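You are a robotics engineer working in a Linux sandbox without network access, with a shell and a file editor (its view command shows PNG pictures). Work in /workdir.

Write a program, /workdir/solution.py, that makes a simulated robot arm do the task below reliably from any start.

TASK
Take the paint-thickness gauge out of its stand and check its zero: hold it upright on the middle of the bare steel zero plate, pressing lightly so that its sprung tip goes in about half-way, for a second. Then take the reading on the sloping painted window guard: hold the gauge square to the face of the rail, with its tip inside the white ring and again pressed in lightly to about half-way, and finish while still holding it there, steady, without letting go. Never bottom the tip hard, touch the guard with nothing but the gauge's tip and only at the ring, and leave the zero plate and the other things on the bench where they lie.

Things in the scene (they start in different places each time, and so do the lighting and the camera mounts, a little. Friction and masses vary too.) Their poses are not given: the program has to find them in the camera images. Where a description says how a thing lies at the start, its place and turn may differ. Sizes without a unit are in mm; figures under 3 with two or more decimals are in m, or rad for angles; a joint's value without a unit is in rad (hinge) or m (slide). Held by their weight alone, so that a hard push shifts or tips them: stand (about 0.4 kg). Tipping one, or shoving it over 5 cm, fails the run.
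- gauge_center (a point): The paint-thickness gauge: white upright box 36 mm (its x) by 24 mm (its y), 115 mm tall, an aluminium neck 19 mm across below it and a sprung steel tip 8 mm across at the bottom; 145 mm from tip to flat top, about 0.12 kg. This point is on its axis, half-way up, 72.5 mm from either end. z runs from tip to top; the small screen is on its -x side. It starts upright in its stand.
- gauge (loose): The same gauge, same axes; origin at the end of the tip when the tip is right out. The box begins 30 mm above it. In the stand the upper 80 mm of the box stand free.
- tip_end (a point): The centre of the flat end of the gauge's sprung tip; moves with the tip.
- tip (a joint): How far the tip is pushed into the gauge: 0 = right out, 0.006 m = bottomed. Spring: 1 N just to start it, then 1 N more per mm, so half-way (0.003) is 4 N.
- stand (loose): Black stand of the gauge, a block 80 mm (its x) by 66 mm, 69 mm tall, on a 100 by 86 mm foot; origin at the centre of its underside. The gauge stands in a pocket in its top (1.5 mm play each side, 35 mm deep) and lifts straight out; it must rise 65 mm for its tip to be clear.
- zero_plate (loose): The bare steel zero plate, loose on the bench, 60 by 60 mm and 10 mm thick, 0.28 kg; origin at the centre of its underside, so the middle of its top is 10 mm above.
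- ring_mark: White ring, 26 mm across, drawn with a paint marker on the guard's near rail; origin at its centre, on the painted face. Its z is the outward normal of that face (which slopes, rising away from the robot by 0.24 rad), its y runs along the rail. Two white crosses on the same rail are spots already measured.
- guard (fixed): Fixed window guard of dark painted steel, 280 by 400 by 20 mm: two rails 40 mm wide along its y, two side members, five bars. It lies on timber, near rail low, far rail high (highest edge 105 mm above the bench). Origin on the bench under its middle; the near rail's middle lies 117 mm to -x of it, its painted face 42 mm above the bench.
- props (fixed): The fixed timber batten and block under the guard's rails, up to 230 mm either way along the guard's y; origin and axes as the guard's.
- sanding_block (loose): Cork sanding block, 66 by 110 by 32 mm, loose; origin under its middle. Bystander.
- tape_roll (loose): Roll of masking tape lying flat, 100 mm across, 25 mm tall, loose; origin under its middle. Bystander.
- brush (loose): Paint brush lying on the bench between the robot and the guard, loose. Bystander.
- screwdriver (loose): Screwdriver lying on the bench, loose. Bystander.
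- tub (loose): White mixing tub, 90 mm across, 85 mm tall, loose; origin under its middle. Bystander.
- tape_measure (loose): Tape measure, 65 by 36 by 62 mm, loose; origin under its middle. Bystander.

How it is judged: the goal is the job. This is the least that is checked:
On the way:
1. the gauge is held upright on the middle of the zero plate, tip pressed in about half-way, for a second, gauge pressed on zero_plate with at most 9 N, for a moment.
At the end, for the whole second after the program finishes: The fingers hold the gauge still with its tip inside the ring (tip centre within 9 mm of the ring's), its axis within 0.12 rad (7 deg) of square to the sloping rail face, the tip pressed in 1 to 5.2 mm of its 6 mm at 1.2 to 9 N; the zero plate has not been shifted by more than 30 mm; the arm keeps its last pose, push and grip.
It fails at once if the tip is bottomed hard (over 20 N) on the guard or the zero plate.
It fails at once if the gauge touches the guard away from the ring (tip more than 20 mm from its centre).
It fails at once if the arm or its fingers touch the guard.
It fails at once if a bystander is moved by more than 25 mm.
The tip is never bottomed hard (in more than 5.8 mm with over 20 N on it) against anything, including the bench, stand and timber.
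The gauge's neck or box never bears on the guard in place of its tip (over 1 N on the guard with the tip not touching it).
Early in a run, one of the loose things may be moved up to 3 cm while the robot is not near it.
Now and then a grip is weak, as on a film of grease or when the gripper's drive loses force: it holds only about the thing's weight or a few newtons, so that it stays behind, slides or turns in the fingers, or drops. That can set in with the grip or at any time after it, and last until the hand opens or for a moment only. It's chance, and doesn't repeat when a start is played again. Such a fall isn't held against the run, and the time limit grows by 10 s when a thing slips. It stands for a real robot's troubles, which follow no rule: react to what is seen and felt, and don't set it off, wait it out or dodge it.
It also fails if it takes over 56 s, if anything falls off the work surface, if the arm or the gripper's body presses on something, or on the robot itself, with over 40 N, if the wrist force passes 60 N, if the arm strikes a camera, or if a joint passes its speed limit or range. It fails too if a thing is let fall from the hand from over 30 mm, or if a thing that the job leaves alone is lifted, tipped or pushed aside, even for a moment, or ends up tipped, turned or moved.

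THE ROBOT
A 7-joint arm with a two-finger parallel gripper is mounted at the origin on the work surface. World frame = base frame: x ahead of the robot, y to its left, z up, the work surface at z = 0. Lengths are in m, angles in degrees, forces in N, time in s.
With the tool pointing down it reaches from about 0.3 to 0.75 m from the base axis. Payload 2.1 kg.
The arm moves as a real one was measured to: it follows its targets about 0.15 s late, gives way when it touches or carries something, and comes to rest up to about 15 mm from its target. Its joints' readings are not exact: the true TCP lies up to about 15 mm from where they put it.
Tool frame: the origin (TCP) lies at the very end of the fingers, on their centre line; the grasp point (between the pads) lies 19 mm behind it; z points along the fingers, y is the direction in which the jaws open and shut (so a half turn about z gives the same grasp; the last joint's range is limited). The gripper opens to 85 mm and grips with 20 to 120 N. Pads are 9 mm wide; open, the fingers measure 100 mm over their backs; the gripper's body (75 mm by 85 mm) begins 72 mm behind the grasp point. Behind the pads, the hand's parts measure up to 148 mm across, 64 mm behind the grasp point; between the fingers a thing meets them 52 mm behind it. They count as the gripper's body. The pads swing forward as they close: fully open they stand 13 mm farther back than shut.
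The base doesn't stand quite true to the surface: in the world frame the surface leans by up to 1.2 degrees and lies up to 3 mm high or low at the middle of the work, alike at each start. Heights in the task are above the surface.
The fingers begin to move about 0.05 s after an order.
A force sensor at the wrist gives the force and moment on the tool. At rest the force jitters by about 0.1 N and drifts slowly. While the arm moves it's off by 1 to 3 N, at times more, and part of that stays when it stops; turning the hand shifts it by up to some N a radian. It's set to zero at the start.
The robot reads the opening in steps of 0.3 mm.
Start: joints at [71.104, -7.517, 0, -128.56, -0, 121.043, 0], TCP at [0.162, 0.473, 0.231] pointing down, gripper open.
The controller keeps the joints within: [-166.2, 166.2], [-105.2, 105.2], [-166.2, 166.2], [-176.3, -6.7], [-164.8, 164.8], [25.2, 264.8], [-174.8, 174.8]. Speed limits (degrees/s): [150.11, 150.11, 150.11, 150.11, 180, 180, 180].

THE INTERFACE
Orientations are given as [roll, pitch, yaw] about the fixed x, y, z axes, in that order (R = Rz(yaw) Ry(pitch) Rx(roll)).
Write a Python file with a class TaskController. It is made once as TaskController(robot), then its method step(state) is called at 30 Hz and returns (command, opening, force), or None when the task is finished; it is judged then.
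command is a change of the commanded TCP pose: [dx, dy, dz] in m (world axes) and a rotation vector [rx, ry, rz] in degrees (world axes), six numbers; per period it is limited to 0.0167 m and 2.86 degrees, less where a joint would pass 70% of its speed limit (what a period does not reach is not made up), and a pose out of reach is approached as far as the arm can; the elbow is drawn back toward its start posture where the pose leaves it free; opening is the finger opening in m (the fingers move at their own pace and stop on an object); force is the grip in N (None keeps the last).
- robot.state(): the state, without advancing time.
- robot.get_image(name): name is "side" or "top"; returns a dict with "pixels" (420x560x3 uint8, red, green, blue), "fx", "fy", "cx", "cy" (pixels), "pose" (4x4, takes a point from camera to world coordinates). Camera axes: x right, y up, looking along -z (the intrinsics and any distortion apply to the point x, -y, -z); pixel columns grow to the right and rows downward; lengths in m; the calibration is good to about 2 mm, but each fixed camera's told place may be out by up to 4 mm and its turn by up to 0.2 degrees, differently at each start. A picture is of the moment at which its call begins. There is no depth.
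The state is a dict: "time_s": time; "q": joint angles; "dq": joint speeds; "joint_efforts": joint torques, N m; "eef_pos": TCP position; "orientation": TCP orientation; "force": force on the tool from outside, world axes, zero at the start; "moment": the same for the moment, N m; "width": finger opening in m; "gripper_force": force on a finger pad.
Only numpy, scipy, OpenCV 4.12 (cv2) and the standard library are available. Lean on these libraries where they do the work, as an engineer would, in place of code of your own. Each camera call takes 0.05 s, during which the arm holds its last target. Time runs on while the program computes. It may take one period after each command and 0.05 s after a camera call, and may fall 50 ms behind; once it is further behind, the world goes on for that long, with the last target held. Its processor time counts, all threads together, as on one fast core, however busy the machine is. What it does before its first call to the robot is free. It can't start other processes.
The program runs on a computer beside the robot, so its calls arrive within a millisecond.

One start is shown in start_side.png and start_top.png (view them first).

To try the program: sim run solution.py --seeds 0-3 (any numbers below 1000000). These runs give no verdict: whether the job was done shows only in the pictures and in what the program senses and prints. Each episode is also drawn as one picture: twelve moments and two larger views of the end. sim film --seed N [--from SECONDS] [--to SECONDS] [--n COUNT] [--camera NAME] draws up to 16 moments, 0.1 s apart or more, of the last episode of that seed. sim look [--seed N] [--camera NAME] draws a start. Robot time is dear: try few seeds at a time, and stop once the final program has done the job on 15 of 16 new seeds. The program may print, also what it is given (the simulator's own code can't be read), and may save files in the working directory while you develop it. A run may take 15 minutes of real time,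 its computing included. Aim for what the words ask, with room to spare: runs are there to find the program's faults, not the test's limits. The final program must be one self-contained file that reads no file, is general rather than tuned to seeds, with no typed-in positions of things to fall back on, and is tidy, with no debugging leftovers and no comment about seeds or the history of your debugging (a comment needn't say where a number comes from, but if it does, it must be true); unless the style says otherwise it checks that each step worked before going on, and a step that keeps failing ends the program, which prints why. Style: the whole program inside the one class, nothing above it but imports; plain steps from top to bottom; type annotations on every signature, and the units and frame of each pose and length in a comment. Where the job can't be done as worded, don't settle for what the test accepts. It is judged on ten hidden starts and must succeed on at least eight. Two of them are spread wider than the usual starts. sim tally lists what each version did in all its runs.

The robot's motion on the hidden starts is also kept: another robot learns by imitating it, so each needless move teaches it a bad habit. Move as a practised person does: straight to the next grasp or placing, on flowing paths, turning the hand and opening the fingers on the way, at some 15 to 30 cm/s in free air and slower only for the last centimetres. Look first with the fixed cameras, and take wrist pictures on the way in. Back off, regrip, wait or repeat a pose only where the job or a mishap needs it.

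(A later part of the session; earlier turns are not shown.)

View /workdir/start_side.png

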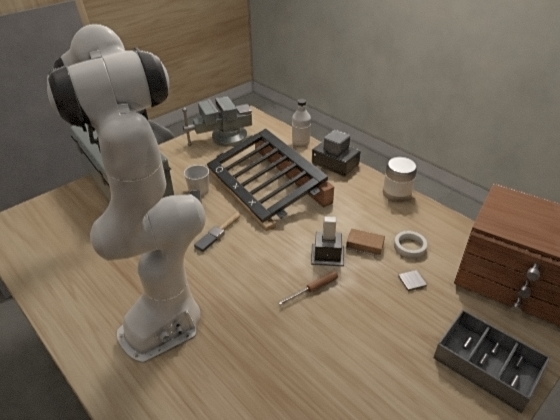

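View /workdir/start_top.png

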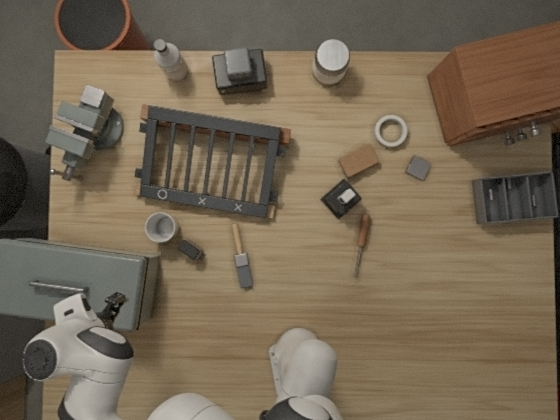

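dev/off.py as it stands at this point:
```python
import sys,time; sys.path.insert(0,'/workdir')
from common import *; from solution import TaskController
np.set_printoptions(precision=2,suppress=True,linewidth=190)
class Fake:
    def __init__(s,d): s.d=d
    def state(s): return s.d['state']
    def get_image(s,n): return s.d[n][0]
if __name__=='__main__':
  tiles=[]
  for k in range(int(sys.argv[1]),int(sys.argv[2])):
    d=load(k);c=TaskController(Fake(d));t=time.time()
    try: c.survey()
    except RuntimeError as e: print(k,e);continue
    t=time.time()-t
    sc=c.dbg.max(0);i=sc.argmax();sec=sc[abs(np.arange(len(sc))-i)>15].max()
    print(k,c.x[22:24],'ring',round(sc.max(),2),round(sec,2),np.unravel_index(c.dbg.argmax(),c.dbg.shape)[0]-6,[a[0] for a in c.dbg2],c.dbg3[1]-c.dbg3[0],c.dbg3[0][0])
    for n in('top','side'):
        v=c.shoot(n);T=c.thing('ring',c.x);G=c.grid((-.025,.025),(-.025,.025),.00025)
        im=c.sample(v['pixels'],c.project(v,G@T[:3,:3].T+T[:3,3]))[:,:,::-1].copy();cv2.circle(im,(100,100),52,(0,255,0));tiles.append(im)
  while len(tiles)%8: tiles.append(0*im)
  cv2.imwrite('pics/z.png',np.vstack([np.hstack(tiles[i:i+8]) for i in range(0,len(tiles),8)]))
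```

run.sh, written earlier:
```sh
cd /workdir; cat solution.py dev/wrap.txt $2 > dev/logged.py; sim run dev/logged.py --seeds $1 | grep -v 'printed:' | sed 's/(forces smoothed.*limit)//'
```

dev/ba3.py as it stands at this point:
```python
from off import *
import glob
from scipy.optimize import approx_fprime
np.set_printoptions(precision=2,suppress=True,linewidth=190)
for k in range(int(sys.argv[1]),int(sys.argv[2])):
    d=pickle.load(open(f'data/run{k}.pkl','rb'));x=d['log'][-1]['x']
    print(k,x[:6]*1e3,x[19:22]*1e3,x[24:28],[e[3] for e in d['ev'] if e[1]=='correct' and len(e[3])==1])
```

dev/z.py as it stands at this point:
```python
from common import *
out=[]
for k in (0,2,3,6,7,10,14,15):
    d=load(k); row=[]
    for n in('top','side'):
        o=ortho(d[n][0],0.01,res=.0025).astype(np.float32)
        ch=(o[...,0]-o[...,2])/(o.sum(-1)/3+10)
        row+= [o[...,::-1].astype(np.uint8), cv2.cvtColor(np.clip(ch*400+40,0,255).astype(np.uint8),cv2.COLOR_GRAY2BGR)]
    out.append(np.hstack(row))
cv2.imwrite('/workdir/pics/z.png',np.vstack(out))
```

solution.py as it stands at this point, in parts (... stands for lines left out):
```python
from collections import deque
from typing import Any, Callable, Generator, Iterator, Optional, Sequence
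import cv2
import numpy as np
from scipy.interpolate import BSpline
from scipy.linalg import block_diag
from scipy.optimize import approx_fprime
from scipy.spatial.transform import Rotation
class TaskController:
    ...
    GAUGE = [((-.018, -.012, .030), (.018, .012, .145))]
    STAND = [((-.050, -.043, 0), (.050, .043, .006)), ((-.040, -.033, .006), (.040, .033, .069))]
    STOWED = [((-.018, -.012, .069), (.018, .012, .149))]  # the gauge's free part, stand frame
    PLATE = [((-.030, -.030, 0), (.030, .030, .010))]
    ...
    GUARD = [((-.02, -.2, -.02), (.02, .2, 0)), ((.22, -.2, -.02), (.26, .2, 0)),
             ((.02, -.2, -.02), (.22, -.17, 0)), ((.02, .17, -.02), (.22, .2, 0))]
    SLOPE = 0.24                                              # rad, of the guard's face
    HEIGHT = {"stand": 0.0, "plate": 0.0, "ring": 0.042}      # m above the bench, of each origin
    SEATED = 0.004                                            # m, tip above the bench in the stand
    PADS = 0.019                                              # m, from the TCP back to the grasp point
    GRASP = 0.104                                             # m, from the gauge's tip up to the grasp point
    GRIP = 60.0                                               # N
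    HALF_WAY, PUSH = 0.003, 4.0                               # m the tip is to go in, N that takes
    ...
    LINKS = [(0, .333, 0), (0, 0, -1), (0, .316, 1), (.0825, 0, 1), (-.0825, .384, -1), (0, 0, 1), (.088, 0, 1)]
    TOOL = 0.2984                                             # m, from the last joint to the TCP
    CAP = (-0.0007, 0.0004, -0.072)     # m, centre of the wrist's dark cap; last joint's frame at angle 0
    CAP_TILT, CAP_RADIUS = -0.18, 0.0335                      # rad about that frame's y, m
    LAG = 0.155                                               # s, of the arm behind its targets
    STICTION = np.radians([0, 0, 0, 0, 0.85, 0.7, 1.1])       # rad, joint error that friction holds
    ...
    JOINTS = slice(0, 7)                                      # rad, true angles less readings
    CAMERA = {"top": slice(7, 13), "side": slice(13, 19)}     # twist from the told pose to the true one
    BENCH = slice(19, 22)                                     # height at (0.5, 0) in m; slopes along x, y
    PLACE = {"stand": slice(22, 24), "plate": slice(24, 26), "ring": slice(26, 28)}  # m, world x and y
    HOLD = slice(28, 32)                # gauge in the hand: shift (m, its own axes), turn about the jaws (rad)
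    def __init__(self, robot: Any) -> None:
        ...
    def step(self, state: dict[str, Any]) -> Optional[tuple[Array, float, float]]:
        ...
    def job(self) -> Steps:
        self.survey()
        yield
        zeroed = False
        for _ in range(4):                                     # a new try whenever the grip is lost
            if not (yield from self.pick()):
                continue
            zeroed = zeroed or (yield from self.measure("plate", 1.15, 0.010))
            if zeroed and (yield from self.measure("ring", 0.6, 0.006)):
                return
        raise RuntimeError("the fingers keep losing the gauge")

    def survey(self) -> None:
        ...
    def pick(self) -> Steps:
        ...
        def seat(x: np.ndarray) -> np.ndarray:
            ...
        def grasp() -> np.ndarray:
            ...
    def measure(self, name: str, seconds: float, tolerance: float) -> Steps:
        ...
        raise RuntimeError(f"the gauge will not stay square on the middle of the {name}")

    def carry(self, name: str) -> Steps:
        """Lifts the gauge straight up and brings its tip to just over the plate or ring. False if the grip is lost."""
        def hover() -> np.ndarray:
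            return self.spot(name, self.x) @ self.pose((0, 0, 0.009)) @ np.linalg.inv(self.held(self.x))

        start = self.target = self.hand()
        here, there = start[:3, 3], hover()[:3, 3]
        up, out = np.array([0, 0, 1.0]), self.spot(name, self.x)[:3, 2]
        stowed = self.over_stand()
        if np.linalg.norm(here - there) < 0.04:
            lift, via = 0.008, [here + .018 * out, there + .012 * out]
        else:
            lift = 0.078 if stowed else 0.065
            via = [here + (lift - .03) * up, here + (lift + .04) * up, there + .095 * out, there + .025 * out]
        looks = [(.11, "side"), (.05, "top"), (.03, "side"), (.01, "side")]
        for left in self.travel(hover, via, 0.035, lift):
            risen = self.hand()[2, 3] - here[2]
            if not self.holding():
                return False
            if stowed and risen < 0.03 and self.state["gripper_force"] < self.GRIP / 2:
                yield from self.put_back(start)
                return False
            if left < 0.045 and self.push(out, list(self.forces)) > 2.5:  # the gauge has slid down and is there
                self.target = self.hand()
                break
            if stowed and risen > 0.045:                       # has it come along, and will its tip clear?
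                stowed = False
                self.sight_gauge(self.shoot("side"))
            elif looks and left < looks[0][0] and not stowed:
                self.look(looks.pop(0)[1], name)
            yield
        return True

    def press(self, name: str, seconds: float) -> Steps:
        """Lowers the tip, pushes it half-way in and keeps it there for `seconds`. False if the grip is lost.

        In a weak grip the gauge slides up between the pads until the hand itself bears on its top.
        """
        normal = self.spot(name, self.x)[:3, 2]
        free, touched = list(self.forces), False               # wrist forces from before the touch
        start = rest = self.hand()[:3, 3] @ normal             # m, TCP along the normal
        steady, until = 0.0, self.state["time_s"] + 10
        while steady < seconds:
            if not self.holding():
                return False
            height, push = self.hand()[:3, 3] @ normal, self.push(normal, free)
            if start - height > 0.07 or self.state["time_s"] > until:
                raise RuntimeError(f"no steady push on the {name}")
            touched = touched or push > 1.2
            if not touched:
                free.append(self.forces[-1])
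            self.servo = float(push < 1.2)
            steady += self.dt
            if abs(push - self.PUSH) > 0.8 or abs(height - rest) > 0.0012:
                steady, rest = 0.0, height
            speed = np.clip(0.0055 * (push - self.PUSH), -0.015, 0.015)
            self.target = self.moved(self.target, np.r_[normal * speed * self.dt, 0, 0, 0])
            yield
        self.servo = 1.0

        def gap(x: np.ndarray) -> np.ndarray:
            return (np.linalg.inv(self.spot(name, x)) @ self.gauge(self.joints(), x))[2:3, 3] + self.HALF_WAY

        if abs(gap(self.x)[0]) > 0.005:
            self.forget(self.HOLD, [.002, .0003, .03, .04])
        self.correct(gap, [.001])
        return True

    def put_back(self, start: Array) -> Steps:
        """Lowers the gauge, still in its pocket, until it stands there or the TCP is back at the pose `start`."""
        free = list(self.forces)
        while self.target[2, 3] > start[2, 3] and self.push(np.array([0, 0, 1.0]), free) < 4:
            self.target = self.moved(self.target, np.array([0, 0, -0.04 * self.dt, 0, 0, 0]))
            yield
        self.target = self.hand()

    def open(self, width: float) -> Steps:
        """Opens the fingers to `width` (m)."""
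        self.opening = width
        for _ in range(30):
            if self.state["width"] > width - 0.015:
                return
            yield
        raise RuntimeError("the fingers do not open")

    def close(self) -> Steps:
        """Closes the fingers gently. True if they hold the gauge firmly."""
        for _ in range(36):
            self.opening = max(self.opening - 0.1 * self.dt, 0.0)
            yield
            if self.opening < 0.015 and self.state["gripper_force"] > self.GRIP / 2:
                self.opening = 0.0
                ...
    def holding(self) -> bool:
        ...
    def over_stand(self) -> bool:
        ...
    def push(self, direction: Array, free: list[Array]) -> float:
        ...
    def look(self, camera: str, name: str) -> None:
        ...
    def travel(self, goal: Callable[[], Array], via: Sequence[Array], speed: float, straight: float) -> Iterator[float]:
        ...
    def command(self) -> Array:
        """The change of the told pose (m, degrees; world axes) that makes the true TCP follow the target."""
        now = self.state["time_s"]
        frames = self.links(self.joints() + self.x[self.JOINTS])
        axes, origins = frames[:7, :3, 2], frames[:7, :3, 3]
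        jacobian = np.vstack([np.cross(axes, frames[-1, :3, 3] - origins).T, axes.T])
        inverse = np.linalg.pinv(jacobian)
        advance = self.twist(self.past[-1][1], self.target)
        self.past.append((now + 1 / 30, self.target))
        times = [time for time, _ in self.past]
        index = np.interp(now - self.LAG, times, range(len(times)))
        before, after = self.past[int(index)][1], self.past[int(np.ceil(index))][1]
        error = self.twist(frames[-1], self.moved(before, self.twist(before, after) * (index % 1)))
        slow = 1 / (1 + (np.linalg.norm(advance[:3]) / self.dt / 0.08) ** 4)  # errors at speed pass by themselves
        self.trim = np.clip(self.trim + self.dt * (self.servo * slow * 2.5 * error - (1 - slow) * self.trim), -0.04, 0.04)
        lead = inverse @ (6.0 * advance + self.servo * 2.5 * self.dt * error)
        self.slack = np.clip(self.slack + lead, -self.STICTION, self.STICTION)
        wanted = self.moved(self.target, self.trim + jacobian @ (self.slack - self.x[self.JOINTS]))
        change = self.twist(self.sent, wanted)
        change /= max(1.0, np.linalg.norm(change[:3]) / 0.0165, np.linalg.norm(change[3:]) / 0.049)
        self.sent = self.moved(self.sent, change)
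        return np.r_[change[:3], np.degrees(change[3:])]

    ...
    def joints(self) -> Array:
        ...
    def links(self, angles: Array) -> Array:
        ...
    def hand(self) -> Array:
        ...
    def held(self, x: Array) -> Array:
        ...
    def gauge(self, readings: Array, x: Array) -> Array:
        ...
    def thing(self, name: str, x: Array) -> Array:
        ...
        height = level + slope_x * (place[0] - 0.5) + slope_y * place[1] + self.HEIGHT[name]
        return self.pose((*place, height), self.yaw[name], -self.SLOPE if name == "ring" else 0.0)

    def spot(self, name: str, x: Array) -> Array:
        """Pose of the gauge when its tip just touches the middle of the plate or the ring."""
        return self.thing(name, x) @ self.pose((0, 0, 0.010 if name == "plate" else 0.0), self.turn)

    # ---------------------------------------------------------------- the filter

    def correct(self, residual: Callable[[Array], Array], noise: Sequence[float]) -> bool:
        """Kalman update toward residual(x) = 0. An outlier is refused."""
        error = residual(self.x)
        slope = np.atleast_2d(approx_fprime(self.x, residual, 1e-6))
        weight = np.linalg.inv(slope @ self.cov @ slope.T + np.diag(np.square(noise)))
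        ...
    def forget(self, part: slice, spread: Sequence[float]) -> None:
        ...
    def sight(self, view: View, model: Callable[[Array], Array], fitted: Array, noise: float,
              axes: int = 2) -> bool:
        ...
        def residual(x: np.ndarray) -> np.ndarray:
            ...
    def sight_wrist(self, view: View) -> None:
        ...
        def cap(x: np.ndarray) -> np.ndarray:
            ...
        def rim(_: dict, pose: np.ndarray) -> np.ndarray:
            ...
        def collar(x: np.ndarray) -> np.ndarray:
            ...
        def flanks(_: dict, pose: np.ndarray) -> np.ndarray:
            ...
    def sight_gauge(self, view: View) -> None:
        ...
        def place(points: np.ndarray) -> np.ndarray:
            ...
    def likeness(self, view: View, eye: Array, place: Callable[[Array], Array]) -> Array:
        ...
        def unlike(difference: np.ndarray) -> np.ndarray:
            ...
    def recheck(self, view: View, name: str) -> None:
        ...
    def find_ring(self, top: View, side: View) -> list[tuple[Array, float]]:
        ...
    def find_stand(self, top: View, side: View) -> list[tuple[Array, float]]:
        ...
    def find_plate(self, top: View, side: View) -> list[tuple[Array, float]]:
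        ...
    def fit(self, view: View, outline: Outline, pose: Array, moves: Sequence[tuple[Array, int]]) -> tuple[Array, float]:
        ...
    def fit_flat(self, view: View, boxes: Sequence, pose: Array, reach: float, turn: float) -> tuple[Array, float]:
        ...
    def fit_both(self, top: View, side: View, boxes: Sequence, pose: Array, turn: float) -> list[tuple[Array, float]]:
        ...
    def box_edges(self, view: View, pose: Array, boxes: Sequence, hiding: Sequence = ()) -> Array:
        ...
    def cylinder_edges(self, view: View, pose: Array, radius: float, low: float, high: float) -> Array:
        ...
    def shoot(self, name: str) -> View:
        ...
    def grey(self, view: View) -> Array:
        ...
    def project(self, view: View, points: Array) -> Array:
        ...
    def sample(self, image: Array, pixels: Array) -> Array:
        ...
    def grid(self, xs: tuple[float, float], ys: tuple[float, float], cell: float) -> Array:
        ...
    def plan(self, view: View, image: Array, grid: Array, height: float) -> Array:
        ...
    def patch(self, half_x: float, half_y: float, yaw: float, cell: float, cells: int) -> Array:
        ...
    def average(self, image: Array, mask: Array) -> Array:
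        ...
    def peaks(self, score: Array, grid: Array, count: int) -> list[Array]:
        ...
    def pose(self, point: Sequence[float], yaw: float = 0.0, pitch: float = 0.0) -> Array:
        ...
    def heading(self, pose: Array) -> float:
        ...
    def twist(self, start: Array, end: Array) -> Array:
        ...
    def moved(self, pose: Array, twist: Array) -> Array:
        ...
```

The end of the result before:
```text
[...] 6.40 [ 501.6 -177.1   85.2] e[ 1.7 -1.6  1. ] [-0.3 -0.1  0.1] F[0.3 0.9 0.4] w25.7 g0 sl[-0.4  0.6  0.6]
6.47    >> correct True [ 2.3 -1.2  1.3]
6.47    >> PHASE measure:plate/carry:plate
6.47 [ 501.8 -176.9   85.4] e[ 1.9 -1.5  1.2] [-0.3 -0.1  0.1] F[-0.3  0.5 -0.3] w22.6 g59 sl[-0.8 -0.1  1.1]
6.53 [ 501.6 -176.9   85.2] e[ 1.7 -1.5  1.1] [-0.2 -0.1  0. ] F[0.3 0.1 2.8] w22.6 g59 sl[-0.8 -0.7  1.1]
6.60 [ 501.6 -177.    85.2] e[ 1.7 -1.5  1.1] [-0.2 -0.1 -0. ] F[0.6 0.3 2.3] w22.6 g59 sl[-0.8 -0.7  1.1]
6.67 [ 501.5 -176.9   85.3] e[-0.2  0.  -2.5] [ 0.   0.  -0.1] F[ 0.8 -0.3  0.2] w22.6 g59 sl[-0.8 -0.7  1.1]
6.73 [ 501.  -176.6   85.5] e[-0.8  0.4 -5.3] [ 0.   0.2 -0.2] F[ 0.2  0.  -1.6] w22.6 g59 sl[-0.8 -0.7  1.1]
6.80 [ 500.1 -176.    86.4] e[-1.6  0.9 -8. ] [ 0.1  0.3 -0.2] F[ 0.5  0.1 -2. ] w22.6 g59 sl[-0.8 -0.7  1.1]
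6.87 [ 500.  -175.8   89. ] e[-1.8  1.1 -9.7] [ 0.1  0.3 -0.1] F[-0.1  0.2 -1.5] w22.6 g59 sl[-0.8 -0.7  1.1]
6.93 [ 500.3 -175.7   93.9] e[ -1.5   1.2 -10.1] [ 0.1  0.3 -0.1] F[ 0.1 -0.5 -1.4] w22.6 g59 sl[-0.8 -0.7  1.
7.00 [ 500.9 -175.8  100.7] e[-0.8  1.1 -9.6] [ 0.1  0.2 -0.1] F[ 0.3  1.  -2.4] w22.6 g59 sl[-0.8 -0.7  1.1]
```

```bash
cd /workdir; python3 - <<'E'
s=open('solution.py').read()
def rep(a,b):
    global s
    assert a in s,a
    s=s.replace(a,b)
rep("""            speed = np.clip(0.0055 * (push - self.PUSH), -0.015, 0.015)
            self.target = self.moved(self.target, np.r_[normal * speed * self.dt, 0, 0, 0])
""","""            rise = np.clip(0.0065 * (push - self.PUSH), -0.016, 0.016) * self.dt
            if push > self.PUSH - 0.3 and not eased:           # drop the lead that overcame friction, or the arm creeps on
                rise, eased = 0.002, True
            self.target = self.moved(self.target, np.r_[normal * rise, 0, 0, 0])
""")
rep("steady, until = 0.0, self.state[\"time_s\"] + 10","steady, eased, until = 0.0, False, self.state[\"time_s\"] + 10")
rep("lead = inverse @ (6.0 * advance + self.servo * 2.5 * self.dt * error)","lead = self.servo * inverse @ (6.0 * advance + 2.5 * self.dt * error)")
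rep("""            if not self.holding():
                return False
            height, push""","""            if not self.holding():
                self.servo = 1.0
                return False
            height, push""")
rep("""looks = [(.11, "side"), (.05, "top"), (.03, "side"), (.01, "side")]""","""looks = [(.08, "side"), (.035, "top"), (.015, "side")]""")
open('solution.py','w').write(s)
E
cat > dev/pr.py <<'E'
from off import *
c=TaskController(Fake(load(0)))
for k in sys.argv[1:]:
    d=pickle.load(open(f'data/run{k}.pkl','rb'));c.yaw=d['yaw']
    for n in('plate','ring'):
        L=[l for l in d['log'] if l['phase'].endswith('press:'+n)]
        if not L: continue
        N=c.thing(n,L[0]['x'])[:3,2];F=np.array([l['force']@N for l in L]);h=np.array([l['eef_pos']@N for l in L])*1e3
        F-=np.median(F[2:12]);i=np.argmax(np.convolve(F,[.5,.5],'same')>1.0);h=h[i]-h
        print(k,n,'%.1fs'%(len(L)/30),'F',' '.join('%.1f'%F[j:j+6].mean() for j in range(i,len(F),6)),'| depth %.1f'%h[-1])
E
cat > dev/ends.py <<'E'
from off import *
c=TaskController(Fake(load(0)));T=[]
for k in sys.argv[1:]:
    d=pickle.load(open(f'data/run{k}.pkl','rb'));c.yaw=d['yaw'];v=d['views'][-1];x=v['x']
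    pl=[w for w in d['views'] if w['phase'].endswith('press:plate')]
    for im,p in ((d['views'][1]['pixels'].astype(float),c.thing('ring',x)),((v['pixels'].astype(float)+d['views'][-2]['pixels'])/2,c.thing('ring',x)),(pl[-1]['pixels'].astype(float) if pl else 0*v['pixels'],c.thing('plate',x)@c.pose((0,0,.01)))):
        u=c.project(v,p[:3,3]);Z=7
        a=cv2.resize(cv2.getRectSubPix(im[:,:,::-1].astype(np.float32),(31,37),(float(u[0]),float(u[1]-5))),None,fx=Z,fy=Z,interpolation=cv2.INTER_CUBIC)
        a=np.clip(a/np.percentile(a,99)*240,0,255).astype(np.uint8);cv2.circle(a,(int(15.5*Z),int(23.5*Z)),2,(0,0,255),-1);cv2.putText(a,k,(2,14),0,.5,(0,255,255));T.append(a)
while len(T)%9:T.append(0*a)
cv2.imwrite('pics/z.png',np.vstack([np.hstack(T[i:i+9]) for i in range(0,len(T),9)]))
E
bash dev/run.sh 15-22 | grep -v drawn; python3 dev/pr.py $(seq 15 22); python3 dev/ends.py $(seq 8 22)
```

View /workdir/pics/z.png

```text
seed 15: ran (20.27 s, 0.33 s of it while the program computed)
  peaks : {'wrist_N': 7.14, 'joint_speed': 0.29}
    Stopped: no steady push on the ring
    run 17 t 18.8 tip-ring mm [ -4.8 -10.4   5.1] tilt 0.7 hold [-0.4 -0.   0.8  0.1] [0.5] [array([1.9, 0.8, 0.4])] rej 0 pick0.5 close4.6 carry5.0 press7.5 carry10.9 press14.1
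seed 16: ran (19.51 s, 0.33 s of it while the program computed)
  peaks : {'wrist_N': 3.94, 'joint_speed': 0.31}
    run 16 t 18.0 tip-ring mm [ 0.3 -0.1 -3. ] tilt 0.0 hold [0.4 0.1 2.9 0.1] [0.2, 1.2, 0.1] [array([ 0.5, -1.3, -1.6])] rej 0 pick0.5 close5.3 carry5.8 press8.4 carry10.6 press13.8 carry15.3 press16.2
seed 17: ran (16.29 s, 0.34 s of it while the program computed)
  peaks : {'wrist_N': 5.21, 'joint_speed': 0.32}
    run 15 t 14.8 tip-ring mm [ 2.5  0.2 -3. ] tilt 0.3 hold [ 0.2 -0.   1.5  0.1] [0.1, -0.0] [array([ 2.4, -0.3, -0.4])] rej 0 pick0.5 close4.8 carry5.3 press8.0 carry10.3 press13.1
seed 18: ran (18.36 s, 0.34 s of it while the program computed)
  peaks : {'wrist_N': 5.79, 'joint_speed': 0.27}
    run 18 t 16.9 tip-ring mm [ 2.3  1.  -2.7] tilt 0.3 hold [0.6 0.  0.8 0. ] [1.2, 0.6] [array([0.4, 2.3, 0.4])] rej 0 pick0.5 close4.6 carry5.1 press8.0 carry11.2 press15.3
seed 19: ran (13.16 s, 0.33 s of it while the program computed)
  peaks : {'wrist_N': 7.59, 'joint_speed': 0.25}
    Stopped: no steady push on the plate
    run 19 t 11.7 tip-ring mm [ 154.4 -442.3  -69. ] tilt 13.0 hold [ 1.   0.   1.2 -0. ] [] [array([ 0.9, -0.6,  0.5])] rej 0 pick0.5 close4.7 carry5.2 press7.1
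seed 20: ran (16.55 s, 0.33 s of it while the program computed)
  peaks : {'wrist_N': 5.08, 'joint_speed': 0.27}
    run 20 t 15.1 tip-ring mm [ 2.5 -0.  -2.2] tilt 0.2 hold [-0.1 -0.   0.1  0. ] [-0.2, 1.6] [array([2.2, 2.2, 0.1])] rej 0 pick0.5 close4.6 carry5.1 press8.0 carry10.3 press13.6
seed 21: ran (16.87 s, 0.32 s of it while the program computed)
  peaks : {'wrist_N': 5.11, 'joint_speed': 0.26}
    run 21 t 15.4 tip-ring mm [ 2.5  0.8 -2.8] tilt 0.3 hold [-2.2  0.   1.2  0.1] [-0.4, 0.3] [array([ 1.8,  1.4, -0.2])] rej 0 pick0.5 close5.1 carry5.6 press8.7 carry11.0 press13.7
seed 22: ran (16.26 s, 0.34 s of it while the program computed)
  peaks : {'wrist_N': 5.19, 'joint_speed': 0.33}
    run 22 t 14.8 tip-ring mm [ 1.2 -0.1 -3. ] tilt 0.1 hold [-1.8  0.1  0.9  0.1] [-0.2, 0.0] [array([ 1.5, -0.9, -0.4])] rej 0 pick0.5 close4.9 carry5.4 press8.2 carry10.5 press13.1
8 run
15 plate 2.3s F 2.0 2.9 3.8 4.1 4.0 3.8 3.9 3.9 | depth 2.3
15 ring 1.7s F 2.1 3.4 4.2 3.7 3.7 | depth 2.0
16 plate 2.2s F 2.1 3.2 3.9 4.1 4.1 4.0 3.9 4.0 | depth 2.2
16 ring 3.3s F 2.9 4.2 4.1 3.2 0.2 0.0 0.4 0.2 2.0 4.7 4.6 4.1 4.0 | depth 2.0
17 plate 3.3s F 2.1 3.2 3.9 4.2 4.3 4.4 4.6 4.5 4.4 4.5 4.1 4.0 3.9 | depth 2.6
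17 ring 4.8s F -0.7 0.5 1.6 0.7 0.8 0.7 1.1 1.2 0.6 1.2 0.7 0.6 0.5 1.0 0.9 0.9 0.8 0.6 0.8 1.1 0.9 0.6 0.6 0.9 | depth 69.9
18 plate 3.2s F 1.9 2.8 3.8 4.2 4.4 4.5 4.5 4.1 3.9 3.8 3.8 3.7 3.8 | depth 2.5
18 ring 1.6s F 2.2 3.4 4.0 3.6 3.4 | depth 2.2
19 plate 4.6s F -0.8 0.6 1.3 0.2 0.3 0.7 0.7 0.8 0.6 0.3 0.6 0.4 0.6 1.0 0.3 0.8 0.5 0.5 0.3 0.6 1.0 0.6 0.6 | depth 70.1
20 plate 2.3s F 2.0 3.0 3.9 4.3 4.5 4.6 4.5 4.3 | depth 2.7
20 ring 1.5s F 2.3 3.3 3.6 3.2 | depth 1.4
21 plate 2.3s F 2.3 3.2 3.8 4.2 4.1 4.0 4.1 4.2 | depth 2.3
21 ring 1.7s F 2.4 3.6 4.5 4.0 3.8 | depth 2.1
22 plate 2.3s F 2.1 3.3 4.1 4.2 4.2 4.1 4.2 4.1 | depth 2.5
22 ring 1.6s F 2.7 3.8 3.9 4.0 3.7 | depth 1.9
/workdir/dev/ends.py:9: RuntimeWarning: invalid value encountered in divide
  a=np.clip(a/np.percentile(a,99)*240,0,255).astype(np.uint8);cv2.circle(a,(int(15.5*Z),int(23.5*Z)),2,(0,0,255),-1);cv2.putText(a,k,(2,14),0,.5,(0,255,255));T.append(a)
/workdir/dev/ends.py:9: RuntimeWarning: invalid value encountered in cast
  a=np.clip(a/np.percentile(a,99)*240,0,255).astype(np.uint8);cv2.circle(a,(int(15.5*Z),int(23.5*Z)),2,(0,0,255),-1);cv2.putText(a,k,(2,14),0,.5,(0,255,255));T.append(a)
```

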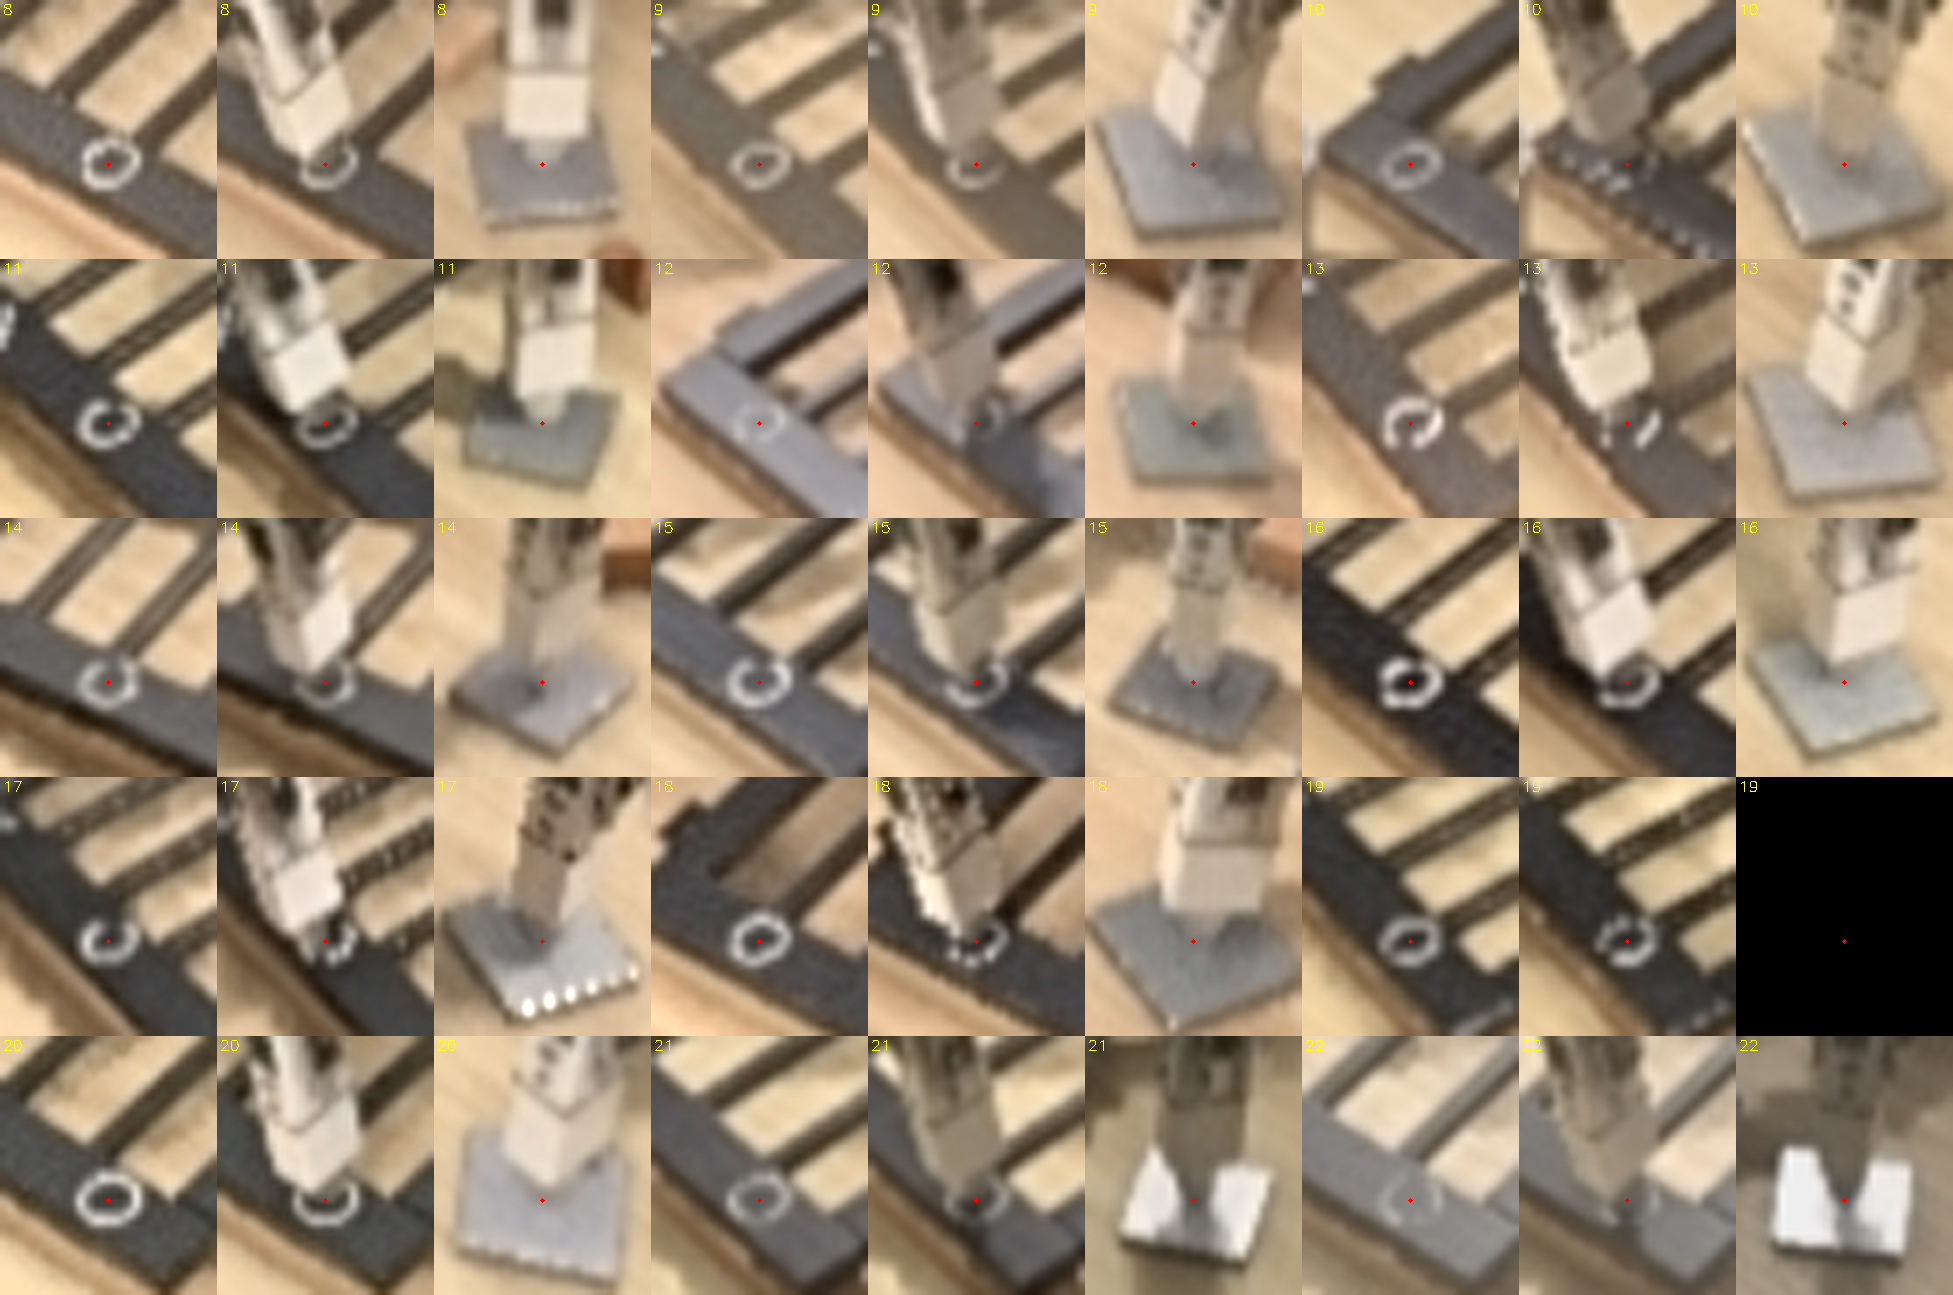

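```bash
cd /workdir; cat > dev/nz.py <<'E'
from off import *
c=TaskController(Fake(load(0)));R=[]
for k in list(range(7,15))+[15,18,20,21,22]:
    d=pickle.load(open(f'data/run{k}.pkl','rb'));c.yaw=d['yaw'];L=d['log']
    for n in('plate','ring'):
        I=[i for i,l in enumerate(L) if l['phase'].endswith('carry:'+n)];N=c.thing(n,L[I[-1]]['x'])[:3,2]
        F=np.array([l['force']@N for l in L]);end=L[I[-1]]['target'][:3,3]
        for i in I[-40:]: R.append((np.linalg.norm(L[i]['target'][:3,3]-end),F[i-2:i+1].mean()-np.median(F[i-16:i-3])))
R=np.array(R)
for a,b in((0,.005),(.005,.015),(.015,.03),(.03,.045)):
    m=(R[:,0]>=a)&(R[:,0]<b);print(a,b,m.sum(),R[m,1].std().round(2),R[m,1].max().round(2))
E
python3 dev/nz.py
```

```text
0 0.005 216 0.58 1.31
0.005 0.015 153 0.74 1.99
0.015 0.03 127 0.9 1.67
0.03 0.045 73 0.95 2.41
```

```bash
cd /workdir; python3 - <<'E'
s=open('solution.py').read()
def rep(a,b):
    global s
    assert a in s,a
    s=s.replace(a,b)
def between(a,b,new):
    global s
    i=s.index(a);j=s.index(b,i);s=s[:i]+new+s[j:]
rep("if left < 0.045 and self.push(out, list(self.forces)) > 2.5:","if left < 0.04 and self.push(out, list(self.forces)) > 4:")
between("        normal = self.spot(name, self.x)[:3, 2]\n        free","        if abs(gap(self.x)",'''        def gap(x: np.ndarray) -> np.ndarray:
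            return (np.linalg.inv(self.spot(name, x)) @ self.gauge(self.joints(), x))[2:3, 3] + self.HALF_WAY

        normal = self.spot(name, self.x)[:3, 2]
        free = list(self.forces)                               # wrist forces from before the touch
        rest, steady, eased, until = gap(self.x)[0], 0.0, False, self.state["time_s"] + 9
        while steady < seconds and self.holding():
            height, push = gap(self.x)[0], self.push(normal, free)
            if height < -0.05 or self.state["time_s"] > until:
                raise RuntimeError(f"no steady push on the {name}")
            steady += self.dt
            if abs(push - self.PUSH) > 0.7 or abs(height - rest) > 0.001:
                steady, rest = 0.0, height
            shift = normal * np.clip(0.0065 * (push - self.PUSH), -0.016, 0.016) * self.dt
            if push > self.PUSH - 0.2 and not eased:           # drop the lead that overcame friction, or the arm creeps on
                shift, eased = normal * 0.0018, True
            self.servo = float(push < 1.2)
            if self.servo:
                free.append(self.forces[-1])
                aside = self.twist(self.target, self.hover(name))[:3]
                shift += (aside - normal * (aside @ normal)) * 4 * self.dt
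            self.target = self.moved(self.target, np.r_[shift, 0, 0, 0])
            yield
        self.servo = 1.0
        if not self.holding():
            return False
''')
between("        def hover()","        start = self.target","")
rep("hover()[:3, 3]","self.hover(name)[:3, 3]");rep("self.travel(hover,","self.travel(lambda: self.hover(name),")
rep("    # ---------------------------------------------------------------- the filter",'''    def hover(self, name: str) -> Array:
        """Pose of the TCP that holds the tip 9 mm over that spot."""
        return self.spot(name, self.x) @ self.pose((0, 0, 0.009)) @ np.linalg.inv(self.held(self.x))

    # ---------------------------------------------------------------- the filter''')
rep('"ring", 0.6, 0.006','"ring", 0.8, 0.006')
open('solution.py','w').write(s)
E
cat > dev/inj.txt <<'E'

Logged=TaskController
class TaskController(Logged):
    t0=None;n=0
    def step(s,st):
        PH,DELAY,TICKS,W=eval(open('dev/inj.cfg').read())
        if s.t0 is None and PH in s.phase: s.t0=st['time_s']+DELAY
        on=s.t0 is not None and st['time_s']>s.t0
        if on and TICKS<10 and s.n<TICKS+9: st=dict(st,gripper_force=59.)
        r=Logged.step(s,st)
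        if on:
            s.n+=1
            if r and s.n<=TICKS: r=(r[0],W,r[2])
        return r
E
echo "('carry:ring',1.6,3,.0255)" > dev/inj.cfg; bash dev/run.sh 15 dev/inj.txt | grep -v drawn
echo "('carry:plate',.5,4,.0255)" > dev/inj.cfg; bash dev/run.sh 19 dev/inj.txt | grep -v drawn
echo "('carry:ring',1.2,12,.027)" > dev/inj.cfg; bash dev/run.sh 16-18 dev/inj.txt
```

```text
seed 15: ran (18.17 s, 0.33 s of it while the program computed)
  peaks : {'wrist_N': 7.12, 'joint_speed': 0.29}
      WEAK 13.0 measure:ring/carry:ring 26.3359113237442
      SLIP SEEN 13.7 [ -0.8   0.  -54.8   8.2] 1.06
      SLIP SEEN 14.3 [-0.4  0.   2.3  5.5] 1.11
    run 23 t 16.7 tip-ring mm [ 0.8  1.3 -2.7] tilt 0.4 hold [ -1.5  -0.  -53.1 244.8] [0.5, 2.2] [array([1.9, 0.8, 0.4])] rej 0 pick0.5 close4.6 carry5.0 press7.5 carry10.8 press14.8
1 run
seed 19: ran (17.98 s, 0.33 s of it while the program computed)
  peaks : {'wrist_N': 7.62, 'joint_speed': 0.28}
      SLIP SEEN 6.9 [ -0.5   0.  -48.4   0.4] 0.98
    run 24 t 16.5 tip-ring mm [ 1.4  1.1 -2.9] tilt 0.3 hold [ -0.9   0.2 -42.8  26. ] [-3.0, -0.0] [array([ 0.9, -0.5,  0.5])] rej 0 pick0.5 close4.7 carry5.2 press8.0 carry10.4 press14.0
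1 run
seed 16: ran (22.04 s, 0.34 s of it while the program computed)
  peaks : {'wrist_N': 3.88, 'joint_speed': 0.37}
      WEAK 12.1 measure:ring/carry:ring 5.856398418545723
    Stopped: the fingers keep losing the gauge
    run 26 t 20.6 tip-ring mm [ 151.2 -476.   -81.3] tilt 13.7 hold [ 0. -0.  0. -0.] [0.1] [array([ 0.5, -1.2, -1.5])] rej 0 pick0.5 close5.4 carry5.9 press8.4 carry10.7 open12.5 pick12.9 close15.9 open17.1 pick17.5 close17.6 open18.9 pick19.3 close19.3
seed 17: ran (21.32 s, 0.34 s of it while the program computed)
  peaks : {'wrist_N': 5.21, 'joint_speed': 0.32}
      WEAK 11.6 measure:ring/carry:ring 4.9193257838487625
    Stopped: the fingers keep losing the gauge
    run 25 t 19.9 tip-ring mm [ -25.4 -361.1  -36.5] tilt 13.7 hold [ 0.  0.  0. -0.] [0.2] [array([ 2.4, -0.3, -0.4])] rej 0 pick0.5 close4.8 carry5.3 press8.0 carry10.3 open12.1 pick12.4 close15.2 open16.4 pick16.8 close16.9 open18.1 pick18.5 close18.6
seed 18: ran (21.69 s, 0.33 s of it while the program computed)
  peaks : {'wrist_N': 5.77, 'joint_speed': 0.3}
      WEAK 12.6 measure:ring/carry:ring 7.570855933718121
    Stopped: the fingers keep losing the gauge
    run 27 t 20.2 tip-ring mm [  -7.8 -441.6  -42.7] tilt 13.7 hold [-0.4  0.   0.1  0. ] [1.0] [array([0.4, 2.3, 0.4])] rej 0 pick0.5 close4.6 carry5.1 press7.9 carry11.2 open13.1 pick13.4 close15.5 open16.7 pick17.1 close17.2 open18.5 pick18.9 close19.0
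seed 16 drawn, picture: /workdir/pics/film_52_16.png
seed 17 drawn, picture: /workdir/pics/film_52_17.png
seed 18 drawn, picture: /workdir/pics/film_52_18.png
3 run
```

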